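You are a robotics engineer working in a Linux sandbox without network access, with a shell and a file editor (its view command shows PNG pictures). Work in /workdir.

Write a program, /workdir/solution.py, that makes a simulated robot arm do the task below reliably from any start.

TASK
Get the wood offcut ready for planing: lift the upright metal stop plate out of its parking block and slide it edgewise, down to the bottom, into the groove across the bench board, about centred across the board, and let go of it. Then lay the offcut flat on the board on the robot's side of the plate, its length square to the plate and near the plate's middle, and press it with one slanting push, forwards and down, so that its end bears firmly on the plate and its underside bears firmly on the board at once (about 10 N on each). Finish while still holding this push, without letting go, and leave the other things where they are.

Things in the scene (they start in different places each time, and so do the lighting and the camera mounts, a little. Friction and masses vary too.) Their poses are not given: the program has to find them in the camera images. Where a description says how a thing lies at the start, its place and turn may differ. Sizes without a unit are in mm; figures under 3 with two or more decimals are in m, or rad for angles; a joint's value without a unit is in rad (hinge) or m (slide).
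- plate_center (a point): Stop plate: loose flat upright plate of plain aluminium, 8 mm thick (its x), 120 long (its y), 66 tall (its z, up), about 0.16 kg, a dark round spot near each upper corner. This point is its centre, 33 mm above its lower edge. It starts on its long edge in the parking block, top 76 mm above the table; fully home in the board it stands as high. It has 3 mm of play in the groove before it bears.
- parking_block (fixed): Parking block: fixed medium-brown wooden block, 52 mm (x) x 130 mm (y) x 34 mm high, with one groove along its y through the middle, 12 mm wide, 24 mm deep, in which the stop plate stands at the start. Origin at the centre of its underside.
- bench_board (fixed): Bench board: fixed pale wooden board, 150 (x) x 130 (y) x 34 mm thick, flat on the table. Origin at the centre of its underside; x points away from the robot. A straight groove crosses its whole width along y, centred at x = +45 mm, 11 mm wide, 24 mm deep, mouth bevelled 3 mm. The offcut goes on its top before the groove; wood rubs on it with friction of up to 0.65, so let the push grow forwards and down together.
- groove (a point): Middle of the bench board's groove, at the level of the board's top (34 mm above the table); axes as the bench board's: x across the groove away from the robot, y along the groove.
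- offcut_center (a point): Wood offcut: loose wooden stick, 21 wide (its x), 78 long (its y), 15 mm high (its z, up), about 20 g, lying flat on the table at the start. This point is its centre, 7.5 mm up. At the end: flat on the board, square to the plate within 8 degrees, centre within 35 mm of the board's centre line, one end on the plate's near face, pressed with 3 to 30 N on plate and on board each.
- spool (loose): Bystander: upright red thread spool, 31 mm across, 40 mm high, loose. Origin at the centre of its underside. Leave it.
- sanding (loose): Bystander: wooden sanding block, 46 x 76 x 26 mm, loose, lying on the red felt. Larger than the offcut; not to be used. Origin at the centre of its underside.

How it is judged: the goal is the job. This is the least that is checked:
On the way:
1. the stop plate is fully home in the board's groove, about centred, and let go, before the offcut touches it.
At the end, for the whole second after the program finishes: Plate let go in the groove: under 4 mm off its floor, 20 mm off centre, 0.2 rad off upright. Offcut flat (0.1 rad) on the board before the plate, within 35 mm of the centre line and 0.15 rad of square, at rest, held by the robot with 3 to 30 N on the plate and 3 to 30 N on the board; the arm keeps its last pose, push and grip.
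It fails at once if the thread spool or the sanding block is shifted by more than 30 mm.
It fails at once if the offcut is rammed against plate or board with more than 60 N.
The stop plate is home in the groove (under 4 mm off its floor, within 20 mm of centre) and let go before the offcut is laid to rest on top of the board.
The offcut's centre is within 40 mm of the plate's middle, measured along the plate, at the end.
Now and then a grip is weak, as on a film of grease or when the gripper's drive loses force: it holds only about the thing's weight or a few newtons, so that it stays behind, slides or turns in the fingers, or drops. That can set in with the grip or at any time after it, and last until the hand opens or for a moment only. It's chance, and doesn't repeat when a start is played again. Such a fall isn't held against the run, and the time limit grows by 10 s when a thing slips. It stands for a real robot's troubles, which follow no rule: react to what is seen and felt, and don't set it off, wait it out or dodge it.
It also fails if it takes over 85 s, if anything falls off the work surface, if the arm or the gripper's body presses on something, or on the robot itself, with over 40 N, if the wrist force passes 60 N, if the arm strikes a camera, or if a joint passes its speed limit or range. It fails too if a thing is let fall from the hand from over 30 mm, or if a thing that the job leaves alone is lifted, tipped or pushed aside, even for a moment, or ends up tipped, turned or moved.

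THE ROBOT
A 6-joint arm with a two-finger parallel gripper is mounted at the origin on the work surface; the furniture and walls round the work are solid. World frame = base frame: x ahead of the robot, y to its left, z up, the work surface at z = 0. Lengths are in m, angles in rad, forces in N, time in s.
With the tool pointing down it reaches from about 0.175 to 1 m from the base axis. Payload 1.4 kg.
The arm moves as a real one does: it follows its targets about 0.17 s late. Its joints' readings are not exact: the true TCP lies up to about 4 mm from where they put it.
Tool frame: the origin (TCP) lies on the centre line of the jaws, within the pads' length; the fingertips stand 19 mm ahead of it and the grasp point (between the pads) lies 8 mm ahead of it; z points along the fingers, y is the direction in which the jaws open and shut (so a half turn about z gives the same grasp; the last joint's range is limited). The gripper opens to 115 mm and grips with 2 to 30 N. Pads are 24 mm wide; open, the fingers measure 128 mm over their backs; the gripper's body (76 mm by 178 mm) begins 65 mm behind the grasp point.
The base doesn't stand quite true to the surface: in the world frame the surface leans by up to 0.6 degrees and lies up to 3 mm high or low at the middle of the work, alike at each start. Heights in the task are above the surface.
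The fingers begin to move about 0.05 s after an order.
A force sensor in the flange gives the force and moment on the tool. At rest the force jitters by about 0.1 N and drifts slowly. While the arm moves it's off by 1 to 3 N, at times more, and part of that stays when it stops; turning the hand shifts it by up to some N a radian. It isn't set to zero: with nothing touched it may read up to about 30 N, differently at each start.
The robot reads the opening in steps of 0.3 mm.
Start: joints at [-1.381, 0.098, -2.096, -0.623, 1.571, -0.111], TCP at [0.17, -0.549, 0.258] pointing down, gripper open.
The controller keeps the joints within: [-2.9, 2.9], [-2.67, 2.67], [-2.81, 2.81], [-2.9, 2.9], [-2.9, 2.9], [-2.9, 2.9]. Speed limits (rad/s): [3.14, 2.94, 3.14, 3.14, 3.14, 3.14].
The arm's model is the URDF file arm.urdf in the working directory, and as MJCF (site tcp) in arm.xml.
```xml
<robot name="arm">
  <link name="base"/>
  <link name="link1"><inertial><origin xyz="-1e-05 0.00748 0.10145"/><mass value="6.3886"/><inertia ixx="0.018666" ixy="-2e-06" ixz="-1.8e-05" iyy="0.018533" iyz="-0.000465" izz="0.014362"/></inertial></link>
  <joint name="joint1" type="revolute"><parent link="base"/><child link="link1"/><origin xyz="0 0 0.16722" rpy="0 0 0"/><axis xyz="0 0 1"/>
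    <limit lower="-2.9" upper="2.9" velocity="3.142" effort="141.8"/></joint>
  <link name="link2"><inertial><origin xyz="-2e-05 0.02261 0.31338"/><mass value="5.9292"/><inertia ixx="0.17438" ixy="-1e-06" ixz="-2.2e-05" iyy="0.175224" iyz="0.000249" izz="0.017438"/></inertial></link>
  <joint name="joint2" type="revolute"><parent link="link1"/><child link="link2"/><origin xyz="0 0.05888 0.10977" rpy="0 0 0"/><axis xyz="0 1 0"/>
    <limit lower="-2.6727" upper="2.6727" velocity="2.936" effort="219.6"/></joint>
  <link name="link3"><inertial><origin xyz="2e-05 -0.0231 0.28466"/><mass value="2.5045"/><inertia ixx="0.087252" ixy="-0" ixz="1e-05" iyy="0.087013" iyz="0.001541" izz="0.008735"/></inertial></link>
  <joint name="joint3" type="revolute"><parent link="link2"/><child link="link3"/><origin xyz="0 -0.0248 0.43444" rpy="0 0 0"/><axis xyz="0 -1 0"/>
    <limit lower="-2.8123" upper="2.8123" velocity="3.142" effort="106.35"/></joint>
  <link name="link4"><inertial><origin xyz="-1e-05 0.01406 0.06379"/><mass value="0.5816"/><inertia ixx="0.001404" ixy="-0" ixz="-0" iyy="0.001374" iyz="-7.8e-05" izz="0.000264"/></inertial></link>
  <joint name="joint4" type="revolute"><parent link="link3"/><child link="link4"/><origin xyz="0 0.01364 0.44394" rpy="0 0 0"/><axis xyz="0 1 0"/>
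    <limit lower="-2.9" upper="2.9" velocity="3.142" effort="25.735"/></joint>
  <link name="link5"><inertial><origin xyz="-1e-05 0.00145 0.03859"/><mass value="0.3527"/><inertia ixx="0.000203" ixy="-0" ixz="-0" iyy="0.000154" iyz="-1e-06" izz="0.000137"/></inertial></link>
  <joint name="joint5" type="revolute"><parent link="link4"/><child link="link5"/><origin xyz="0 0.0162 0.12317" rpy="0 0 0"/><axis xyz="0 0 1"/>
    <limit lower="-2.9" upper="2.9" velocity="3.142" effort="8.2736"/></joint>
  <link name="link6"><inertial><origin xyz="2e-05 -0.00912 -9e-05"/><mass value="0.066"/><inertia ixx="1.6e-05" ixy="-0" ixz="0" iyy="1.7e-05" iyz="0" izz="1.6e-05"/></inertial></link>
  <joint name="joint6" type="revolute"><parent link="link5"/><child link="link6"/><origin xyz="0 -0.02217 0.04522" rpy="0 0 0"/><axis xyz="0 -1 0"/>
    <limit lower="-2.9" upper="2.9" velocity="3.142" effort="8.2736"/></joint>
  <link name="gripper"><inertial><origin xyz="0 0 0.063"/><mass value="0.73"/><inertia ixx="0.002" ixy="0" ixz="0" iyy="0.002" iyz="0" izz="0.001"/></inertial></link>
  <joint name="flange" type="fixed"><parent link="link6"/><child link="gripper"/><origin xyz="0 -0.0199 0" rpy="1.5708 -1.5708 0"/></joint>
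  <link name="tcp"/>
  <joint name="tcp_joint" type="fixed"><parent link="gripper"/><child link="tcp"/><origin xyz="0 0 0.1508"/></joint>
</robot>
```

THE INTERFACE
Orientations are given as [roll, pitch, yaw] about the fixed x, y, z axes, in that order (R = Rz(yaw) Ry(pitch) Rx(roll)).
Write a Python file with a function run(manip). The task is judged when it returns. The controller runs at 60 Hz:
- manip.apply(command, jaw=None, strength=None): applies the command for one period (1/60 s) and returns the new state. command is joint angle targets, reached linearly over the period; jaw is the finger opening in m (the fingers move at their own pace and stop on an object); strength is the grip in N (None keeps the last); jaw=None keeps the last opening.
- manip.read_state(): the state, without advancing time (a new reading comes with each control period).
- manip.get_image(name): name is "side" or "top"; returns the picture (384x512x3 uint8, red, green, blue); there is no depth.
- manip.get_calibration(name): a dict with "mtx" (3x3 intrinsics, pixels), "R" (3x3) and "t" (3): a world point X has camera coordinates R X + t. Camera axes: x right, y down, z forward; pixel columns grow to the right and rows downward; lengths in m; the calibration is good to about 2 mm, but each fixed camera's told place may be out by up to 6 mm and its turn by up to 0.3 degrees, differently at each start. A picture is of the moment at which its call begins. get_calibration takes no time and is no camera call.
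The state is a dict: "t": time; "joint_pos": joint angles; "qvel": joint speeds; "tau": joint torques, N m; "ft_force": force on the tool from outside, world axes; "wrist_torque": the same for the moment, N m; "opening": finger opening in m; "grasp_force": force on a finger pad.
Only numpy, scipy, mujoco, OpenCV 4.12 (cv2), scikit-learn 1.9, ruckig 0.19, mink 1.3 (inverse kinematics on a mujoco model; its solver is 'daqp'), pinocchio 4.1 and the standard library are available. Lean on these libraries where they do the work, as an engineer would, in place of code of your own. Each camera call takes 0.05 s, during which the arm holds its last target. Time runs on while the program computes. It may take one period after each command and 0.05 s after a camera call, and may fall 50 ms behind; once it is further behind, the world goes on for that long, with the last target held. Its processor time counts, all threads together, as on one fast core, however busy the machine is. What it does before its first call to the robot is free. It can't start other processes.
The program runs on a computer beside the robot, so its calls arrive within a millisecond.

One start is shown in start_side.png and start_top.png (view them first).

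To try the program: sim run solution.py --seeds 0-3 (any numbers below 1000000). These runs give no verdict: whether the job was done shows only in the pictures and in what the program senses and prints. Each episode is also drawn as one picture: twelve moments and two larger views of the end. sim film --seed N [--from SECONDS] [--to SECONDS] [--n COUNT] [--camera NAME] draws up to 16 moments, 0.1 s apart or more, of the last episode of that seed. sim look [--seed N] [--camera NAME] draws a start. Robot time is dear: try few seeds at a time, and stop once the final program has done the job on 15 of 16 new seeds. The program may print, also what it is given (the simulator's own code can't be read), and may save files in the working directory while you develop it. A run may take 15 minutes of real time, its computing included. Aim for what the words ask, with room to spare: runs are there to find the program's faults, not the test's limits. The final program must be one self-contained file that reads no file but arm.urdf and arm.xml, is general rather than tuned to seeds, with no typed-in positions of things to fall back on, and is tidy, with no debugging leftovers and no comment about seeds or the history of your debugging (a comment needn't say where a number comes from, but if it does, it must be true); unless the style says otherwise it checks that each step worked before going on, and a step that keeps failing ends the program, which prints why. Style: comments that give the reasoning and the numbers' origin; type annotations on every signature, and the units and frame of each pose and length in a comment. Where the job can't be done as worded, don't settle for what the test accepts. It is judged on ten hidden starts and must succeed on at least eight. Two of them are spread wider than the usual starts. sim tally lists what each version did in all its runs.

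View /workdir/start_side.png

View /workdir/start_top.png

```bash
cd /workdir; ls -la; cat arm.xml; sim --help; nproc
```

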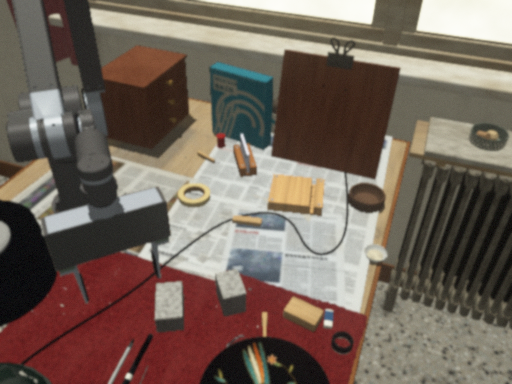

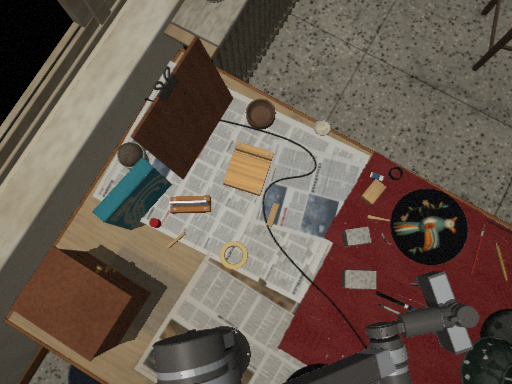

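```text
total 684
drwxr-xr-x  3 agent agent   4096 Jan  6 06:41 .
drwxr-xr-x 23 root  root    4096 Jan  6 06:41 ..
-rw-r--r--  1 agent agent   3050 Jan  1  1970 arm.urdf
-rw-r--r--  1 agent agent   2087 Jan  1  1970 arm.xml
drwxr-xr-x  2 agent agent   4096 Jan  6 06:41 pics
-rw-r--r--  1 agent agent 315606 Jan  1  1970 start_side.png
-rw-r--r--  1 agent agent 358150 Jan  1  1970 start_top.png
<mujoco model="arm">
  <compiler angle="radian" eulerseq="XYZ"/>
  <worldbody>
    <body name="link1" pos="0 0 0.16722" euler="0 0 0">
      <joint name="joint1" axis="0 0 1" range="-2.9 2.9" armature="4.1"/>
      <inertial pos="-1e-05 0.00748 0.10145" mass="6.3886" fullinertia="0.018666 0.018533 0.014362 -2e-06 -1.8e-05 -0.000465"/>
      <body name="link2" pos="0 0.05888 0.10977" euler="0 0 0">
        <joint name="joint2" axis="0 1 0" range="-2.6727 2.6727" armature="10.9"/>
        <inertial pos="-2e-05 0.02261 0.31338" mass="5.9292" fullinertia="0.17438 0.175224 0.017438 -1e-06 -2.2e-05 0.000249"/>
        <body name="link3" pos="0 -0.0248 0.43444" euler="0 0 0">
          <joint name="joint3" axis="0 -1 0" range="-2.8123 2.8123" armature="3.72"/>
          <inertial pos="2e-05 -0.0231 0.28466" mass="2.5045" fullinertia="0.087252 0.087013 0.008735 -0 1e-05 0.001541"/>
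          <body name="link4" pos="0 0.01364 0.44394" euler="0 0 0">
            <joint name="joint4" axis="0 1 0" range="-2.9 2.9" armature="0.237"/>
            <inertial pos="-1e-05 0.01406 0.06379" mass="0.5816" fullinertia="0.001404 0.001374 0.000264 -0 -0 -7.8e-05"/>
            <body name="link5" pos="0 0.0162 0.12317" euler="0 0 0">
              <joint name="joint5" axis="0 0 1" range="-2.9 2.9" armature="0.0234"/>
              <inertial pos="-1e-05 0.00145 0.03859" mass="0.3527" fullinertia="0.000203 0.000154 0.000137 -0 -0 -1e-06"/>
              <body name="link6" pos="0 -0.02217 0.04522" euler="0 0 0">
                <joint name="joint6" axis="0 -1 0" range="-2.9 2.9" armature="0.0195"/>
                <inertial pos="2e-05 -0.00912 -9e-05" mass="0.066" fullinertia="1.6e-05 1.7e-05 1.6e-05 -0 0 0"/>
                <body name="gripper" pos="0 -0.0199 0" euler="1.5708 -1.5708 0">
                  <inertial pos="0 0 0.063" mass="0.73" diaginertia="0.002 0.002 0.001"/>
                  <site name="tcp" pos="0 0 0.1508"/>
                </body>
              </body>
            </body>
          </body>
        </body>
      </body>
    </body>
  </worldbody>
</mujoco>usage: sim [-h] {run,look,film,tally} ...

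positional arguments:
  {run,look,film,tally}

options:
  -h, --help            show this help message and exit
4
```

```bash
cd /workdir; for c in run look film tally; do sim $c --help; done; ls pics; which python python3; python3 -c "import cv2,mujoco,mink,ruckig,scipy;print(mujoco.__version__,scipy.__version__)"; python3 -c "import matplotlib; print(matplotlib.__version__)"
python3 -c "
import cv2
for n,(x0,y0,x1,y1) in dict(top=(140,100,400,290),side=(170,110,400,340)).items():
    i=cv2.imread(f'start_{n}.png');print(i.shape)
    cv2.imwrite(f'/tmp/{n}.png',cv2.resize(i[y0:y1,x0:x1],None,fx=5,fy=5,interpolation=cv2.INTER_CUBIC))
"
```

View /tmp/top.png

View /tmp/side.png

```text
usage: sim run [-h] [--seeds SEEDS] [--film] program

positional arguments:
  program

options:
  -h, --help     show this help message and exit
  --seeds SEEDS
  --film
usage: sim look [-h] [--seed SEED] [--camera CAMERA]

options:
  -h, --help       show this help message and exit
  --seed SEED
  --camera CAMERA
usage: sim film [-h] [--seed SEED] [--from START] [--to STOP] [--n N]
                [--camera CAMERA]

options:
  -h, --help       show this help message and exit
  --seed SEED
  --from START
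  --to STOP
  --n N
  --camera CAMERA
usage: sim tally [-h] [program]

positional arguments:
  program

options:
  -h, --help  show this help message and exit
/bin/python
/bin/python3
3.10.0 1.16.1
(384, 512, 3)
(384, 512, 3)
Traceback (most recent call last):
  File "<string>", line 1, in <module>
    import matplotlib; print(matplotlib.__version__)
    ^^^^^^^^^^^^^^^^^
ModuleNotFoundError: No module named 'matplotlib'
```

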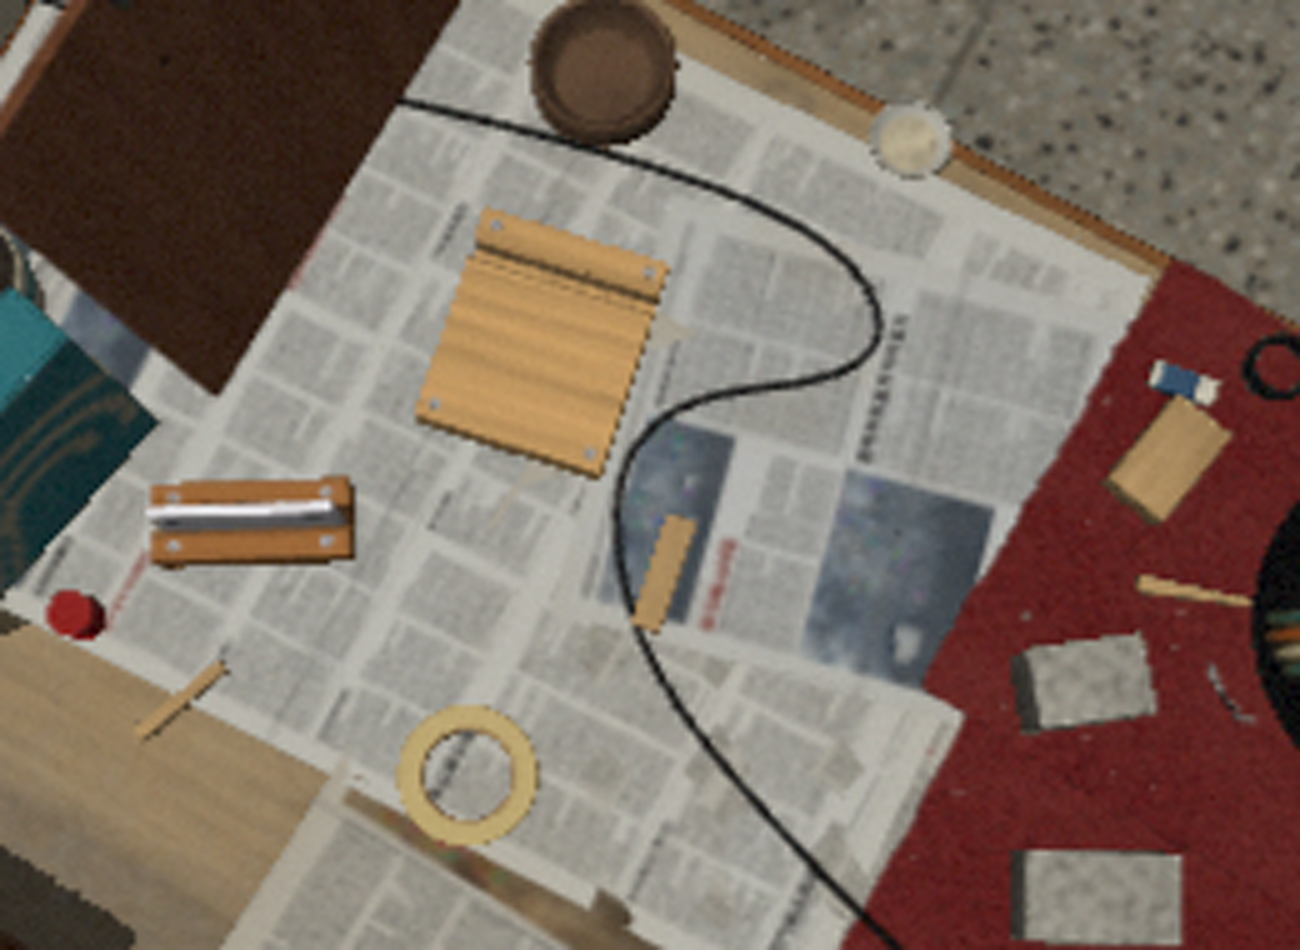

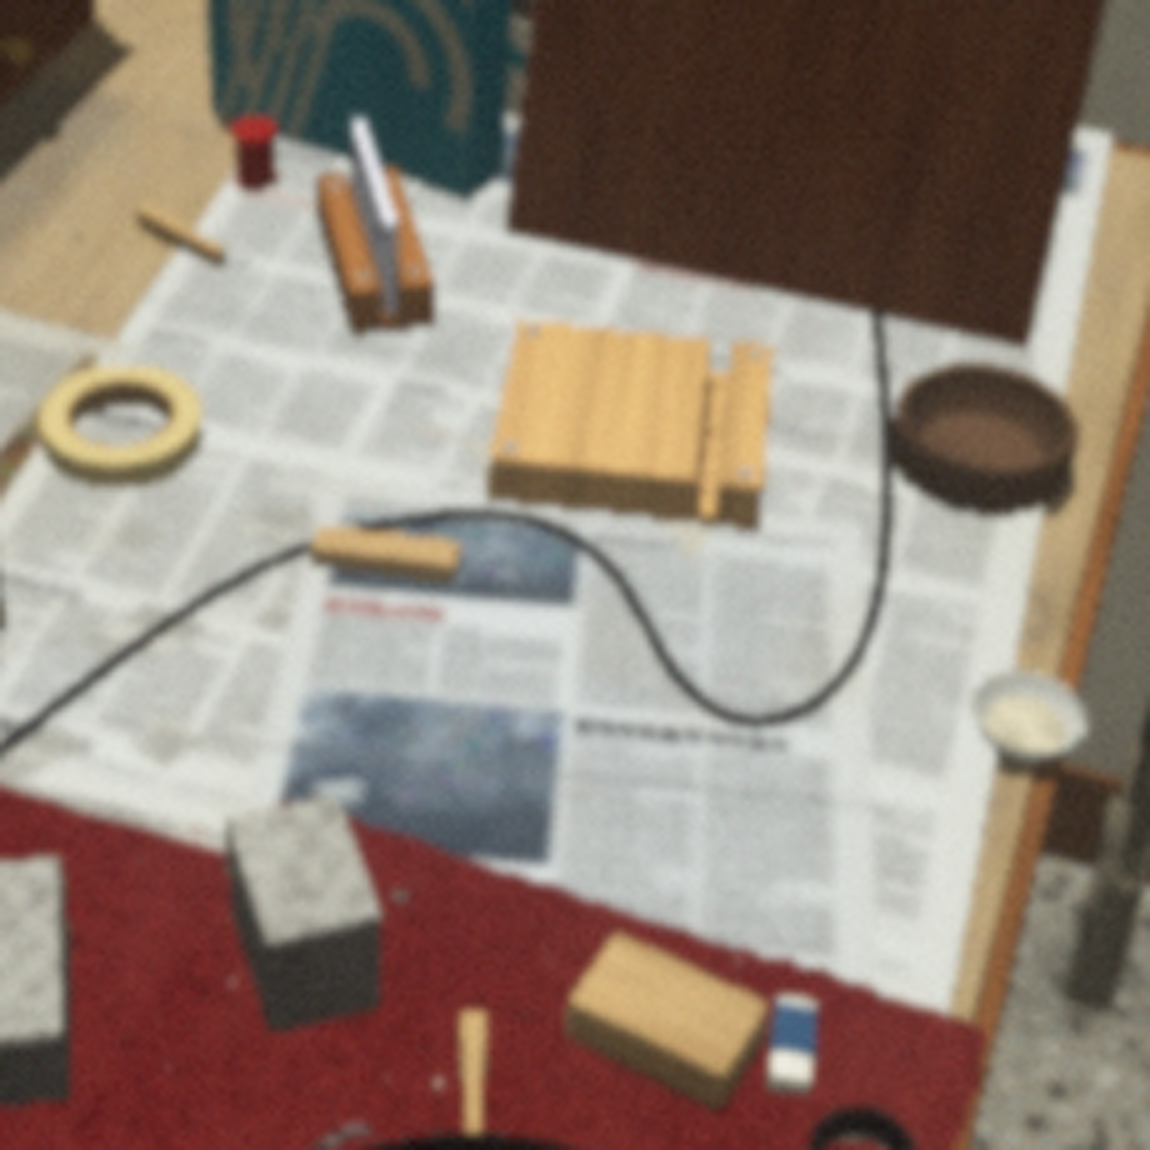

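```bash
cd /workdir; mkdir -p dev data; cat > dev/cap.py <<'E'
import numpy as np, pickle, glob, time
def run(manip):
    s=manip.read_state()
    d={n:dict(cal=manip.get_calibration(n),img=[manip.get_image(n) for _ in range(3)]) for n in("top","side")}
    k=len(glob.glob('/workdir/data/cap*.pkl'))
    pickle.dump(d,open('/workdir/data/cap_%d.pkl'%int(time.time()*1000),'wb'))
    np.set_printoptions(precision=4,suppress=True)
    for n in d:
        c=d[n]['cal'];print(n,np.array(c['mtx'])[0],-np.array(c['R']).T@c['t'],np.array(c['R'])[2])
    print(s)
E
time sim run dev/cap.py --seeds 0-11; ls data pics
```

```text
seed 0: ran (1.6 s)
  peaks (forces smoothed over 0.04 s; joint_speed as a share of its limit): {'wrist_N': 0.02, 'joint_speed': 0.0}
  printed:
    top [416.5497   0.     258.7108] [ 0.2633 -0.1029  1.3547] [ 0.1696  0.0054 -0.9855]
    side [491.3145   0.     253.6792] [ 0.2602 -1.1184  0.8804] [ 0.158   0.7624 -0.6275]
    {'t': 0.0, 'joint_pos': array([-1.3814,  0.0979, -2.0972, -0.6224,  1.5708, -0.1114]), 'qvel': array([ 0.0005, -0.0002, -0.0014,  0.0004, -0.0009, -0.0001]), 'tau': array([ -0.003 , -20.8308,  14.2092,  -2.3004,   0.    ,   0.0052]), 'ft_force': array([  8.0213,  15.3107, -25.6387]), 'wrist_torque': array([ 0.5219, -0.0231,  0.1501]), 'grasp_force': 0.0, 'opening': 0.115159}
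seed 1: ran (1.6 s)
  peaks (forces smoothed over 0.04 s; joint_speed as a share of its limit): {'wrist_N': 0.02, 'joint_speed': 0.0}
  printed:
    top [416.5497   0.     258.7108] [ 0.2631 -0.1136  1.3502] [ 0.1454  0.0006 -0.9894]
    side [491.3145   0.     253.6792] [ 0.2779 -1.1136  0.9036] [ 0.1444  0.7443 -0.652 ]
    {'t': 0.0, 'joint_pos': array([-1.3814,  0.0979, -2.0972, -0.6224,  1.5708, -0.1114]), 'qvel': array([-0.    ,  0.0002, -0.0012,  0.0007,  0.0007,  0.0006]), 'tau': array([ -0.0003, -20.8476,  14.2155,  -2.2985,   0.0141,   0.0119]), 'ft_force': array([  2.2507, -14.672 ,  -6.6133]), 'wrist_torque': array([ 0.0423, -0.0071,  0.0399]), 'grasp_force': 0.0, 'opening': 0.115159}
seed 2: ran (1.6 s)
  peaks (forces smoothed over 0.04 s; joint_speed as a share of its limit): {'wrist_N': 0.02, 'joint_speed': 0.0}
  printed:
    top [416.5497   0.     258.7108] [ 0.2494 -0.1213  1.379 ] [ 0.1652  0.01   -0.9862]
    side [491.3145   0.     253.6792] [ 0.283  -1.1186  0.8986] [ 0.1534  0.769  -0.6205]
    {'t': 0.0, 'joint_pos': array([-1.3814,  0.0979, -2.0972, -0.6224,  1.5708, -0.1114]), 'qvel': array([-0.0001, -0.0003,  0.    ,  0.001 ,  0.0003, -0.0007]), 'tau': array([ -0.003 , -20.8588,  14.2087,  -2.3006,   0.0012,  -0.0092]), 'ft_force': array([ -0.6007,  -5.5286, -22.0226]), 'wrist_torque': array([ 0.1077, -0.3359,  0.0823]), 'grasp_force': 0.0, 'opening': 0.115159}
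seed 3: ran (1.6 s)
  peaks (forces smoothed over 0.04 s; joint_speed as a share of its limit): {'wrist_N': 0.02, 'joint_speed': 0.0}
  printed:
    top [416.5497   0.     258.7108] [ 0.2647 -0.1217  1.3739] [ 0.1525  0.0099 -0.9883]
    side [491.3145   0.     253.6792] [ 0.2599 -1.1211  0.8954] [ 0.1655  0.7566 -0.6326]
    {'t': 0.0, 'joint_pos': array([-1.3814,  0.0979, -2.0972, -0.6224,  1.5708, -0.1114]), 'qvel': array([-0.0003,  0.0005, -0.0004,  0.0012, -0.0003, -0.0005]), 'tau': array([ -0.0137, -20.8778,  14.2058,  -2.2863,   0.0072,  -0.0018]), 'ft_force': array([7.2498, 0.0353, 0.803 ]), 'wrist_torque': array([-0.0112, -0.0922,  0.0638]), 'grasp_force': 0.0, 'opening': 0.115159}
seed 4: ran (1.6 s)
  peaks (forces smoothed over 0.04 s; joint_speed as a share of its limit): {'wrist_N': 0.02, 'joint_speed': 0.0}
  printed:
    top [416.5497   0.     258.7108] [ 0.2652 -0.1154  1.3468] [ 0.1714 -0.0019 -0.9852]
    side [491.3145   0.     253.6792] [ 0.2669 -1.1123  0.9042] [ 0.1648  0.7531 -0.6369]
    {'t': 0.0, 'joint_pos': array([-1.3814,  0.0979, -2.0972, -0.6224,  1.5708, -0.1114]), 'qvel': array([ 0.    ,  0.0003, -0.0008,  0.0004, -0.0006,  0.0001]), 'tau': array([ -0.0052, -20.8687,  14.2057,  -2.2956,  -0.0102,  -0.0069]), 'ft_force': array([-18.1162,  -1.5738,  -5.4462]), 'wrist_torque': array([-0.085 ,  0.5015,  0.1481]), 'grasp_force': 0.0, 'opening': 0.115159}
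seed 5: ran (1.6 s)
  peaks (forces smoothed over 0.04 s; joint_speed as a share of its limit): {'wrist_N': 0.02, 'joint_speed': 0.0}
  printed:
    top [416.5497   0.     258.7108] [ 0.2398 -0.1154  1.3769] [ 0.1769  0.003  -0.9842]
    side [491.3145   0.     253.6792] [ 0.2888 -1.1237  0.8894] [ 0.1329  0.771  -0.6228]
    {'t': 0.0, 'joint_pos': array([-1.3814,  0.0979, -2.0972, -0.6224,  1.5708, -0.1114]), 'qvel': array([ 0.0004,  0.0009, -0.0009,  0.    ,  0.0001, -0.0001]), 'tau': array([ -0.0039, -20.8922,  14.1929,  -2.2897,  -0.0137,   0.006 ]), 'ft_force': array([  3.4594, -17.9924,  -3.5341]), 'wrist_torque': array([-1.2243, -0.125 , -0.5687]), 'grasp_force': 0.0, 'opening': 0.115159}
seed 6: ran (1.6 s)
  peaks (forces smoothed over 0.04 s; joint_speed as a share of its limit): {'wrist_N': 0.02, 'joint_speed': 0.0}
  printed:
    top [416.5497   0.     258.7108] [ 0.2475 -0.1341  1.3776] [ 0.1616  0.0121 -0.9868]
    side [491.3145   0.     253.6792] [ 0.2632 -1.1237  0.9046] [ 0.1578  0.761  -0.6293]
    {'t': 0.0, 'joint_pos': array([-1.3814,  0.0979, -2.0972, -0.6224,  1.5708, -0.1114]), 'qvel': array([-0.0003,  0.0008, -0.0005,  0.0003, -0.0004,  0.0001]), 'tau': array([ -0.0092, -20.8701,  14.2078,  -2.2836,   0.0134,   0.0058]), 'ft_force': array([-7.9483, 20.4085,  2.263 ]), 'wrist_torque': array([ 0.6357,  0.3056, -0.5677]), 'grasp_force': 0.0, 'opening': 0.115159}
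seed 7: ran (1.6 s)
  peaks (forces smoothed over 0.04 s; joint_speed as a share of its limit): {'wrist_N': 0.02, 'joint_speed': 0.0}
  printed:
    top [416.5497   0.     258.7108] [ 0.2644 -0.1046  1.347 ] [ 0.153  -0.0199 -0.988 ]
    side [491.3145   0.     253.6792] [ 0.262  -1.1374  0.8746] [ 0.1557  0.7736 -0.6143]
    {'t': 0.0, 'joint_pos': array([-1.3814,  0.0979, -2.0972, -0.6224,  1.5708, -0.1114]), 'qvel': array([-0.0002,  0.0001, -0.0005,  0.0008,  0.0005, -0.0006]), 'tau': array([ -0.0055, -20.8557,  14.1975,  -2.2714,  -0.0086,  -0.0177]), 'ft_force': array([  4.2958, -14.3269,   1.5738]), 'wrist_torque': array([-0.3336, -0.1182, -0.136 ]), 'grasp_force': 0.0, 'opening': 0.115159}
seed 8: ran (1.6 s)
  peaks (forces smoothed over 0.04 s; joint_speed as a share of its limit): {'wrist_N': 0.02, 'joint_speed': 0.0}
  printed:
    top [416.5497   0.     258.7108] [ 0.2386 -0.1089  1.3688] [ 0.1805 -0.0074 -0.9835]
    side [491.3145   0.     253.6792] [ 0.2888 -1.1105  0.8974] [ 0.155   0.7484 -0.6449]
    {'t': 0.0, 'joint_pos': array([-1.3814,  0.0979, -2.0972, -0.6224,  1.5708, -0.1114]), 'qvel': array([-0.0002,  0.0003, -0.0005,  0.0008, -0.0002,  0.0001]), 'tau': array([ -0.0075, -20.8804,  14.1868,  -2.2718,  -0.0118,  -0.0044]), 'ft_force': array([-0.3406,  0.6685, 12.9722]), 'wrist_torque': array([ 0.2091, -0.0715,  0.0106]), 'grasp_force': 0.0, 'opening': 0.115159}
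seed 9: ran (1.6 s)
  peaks (forces smoothed over 0.04 s; joint_speed as a share of its limit): {'wrist_N': 0.02, 'joint_speed': 0.0}
  printed:
    top [416.5497   0.     258.7108] [ 0.2374 -0.1202  1.3741] [ 0.1802  0.0205 -0.9834]
    side [491.3145   0.     253.6792] [ 0.279  -1.1382  0.8871] [ 0.151   0.7709 -0.6188]
    {'t': 0.0, 'joint_pos': array([-1.3814,  0.0979, -2.0972, -0.6224,  1.5708, -0.1114]), 'qvel': array([-0.0005, -0.0002, -0.0008,  0.0007, -0.    , -0.0005]), 'tau': array([ -0.0136, -20.8618,  14.2091,  -2.307 ,  -0.0114,   0.0168]), 'ft_force': array([ -7.9596,  -5.3164, -11.2828]), 'wrist_torque': array([-0.1589,  0.0351,  0.0921]), 'grasp_force': 0.0, 'opening': 0.115159}
seed 10: ran (1.6 s)
  peaks (forces smoothed over 0.04 s; joint_speed as a share of its limit): {'wrist_N': 0.02, 'joint_speed': 0.0}
  printed:
    top [416.5497   0.     258.7108] [ 0.2524 -0.1191  1.3805] [ 0.1627 -0.007  -0.9867]
    side [491.3145   0.     253.6792] [ 0.2748 -1.0982  0.8804] [ 0.1454  0.767  -0.6249]
    {'t': 0.0, 'joint_pos': array([-1.3814,  0.0979, -2.0972, -0.6224,  1.5708, -0.1114]), 'qvel': array([ 0.0004,  0.0003, -0.    ,  0.0005,  0.    , -0.0001]), 'tau': array([ -0.0133, -20.874 ,  14.1962,  -2.2841,   0.0176,   0.0006]), 'ft_force': array([ 5.1959, 26.5729, 15.4854]), 'wrist_torque': array([-0.2997,  0.6133, -0.945 ]), 'grasp_force': 0.0, 'opening': 0.115159}
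seed 11: ran (1.6 s)
  peaks (forces smoothed over 0.04 s; joint_speed as a share of its limit): {'wrist_N': 0.02, 'joint_speed': 0.0}
  printed:
    top [416.5497   0.     258.7108] [ 0.2406 -0.1167  1.3482] [ 0.1866  0.0082 -0.9824]
    side [491.3145   0.     253.6792] [ 0.2655 -1.1212  0.8854] [ 0.1555  0.7757 -0.6117]
    {'t': 0.0, 'joint_pos': array([-1.3814,  0.0979, -2.0972, -0.6224,  1.5708, -0.1114]), 'qvel': array([ 0.0005, -0.0002, -0.0013,  0.    , -0.0003, -0.0003]), 'tau': array([ -0.0145, -20.8747,  14.1885,  -2.2731,   0.0063,  -0.027 ]), 'ft_force': array([-11.9846,   7.6869,  -9.2042]), 'wrist_torque': array([ 0.0569,  0.0024, -0.068 ]), 'grasp_force': 0.0, 'opening': 0.115159}
12 run
data:
cap_1799217703364.pkl
cap_1799217703366.pkl
cap_1799217703386.pkl
cap_1799217703461.pkl
cap_1799217708867.pkl
cap_1799217708919.pkl
cap_1799217709171.pkl
cap_1799217709469.pkl
cap_1799217713650.pkl
cap_1799217713721.pkl
cap_1799217714182.pkl
cap_1799217714208.pkl

pics:

real	0m16.831s
user	0m0.011s
sys	0m0.015s
```

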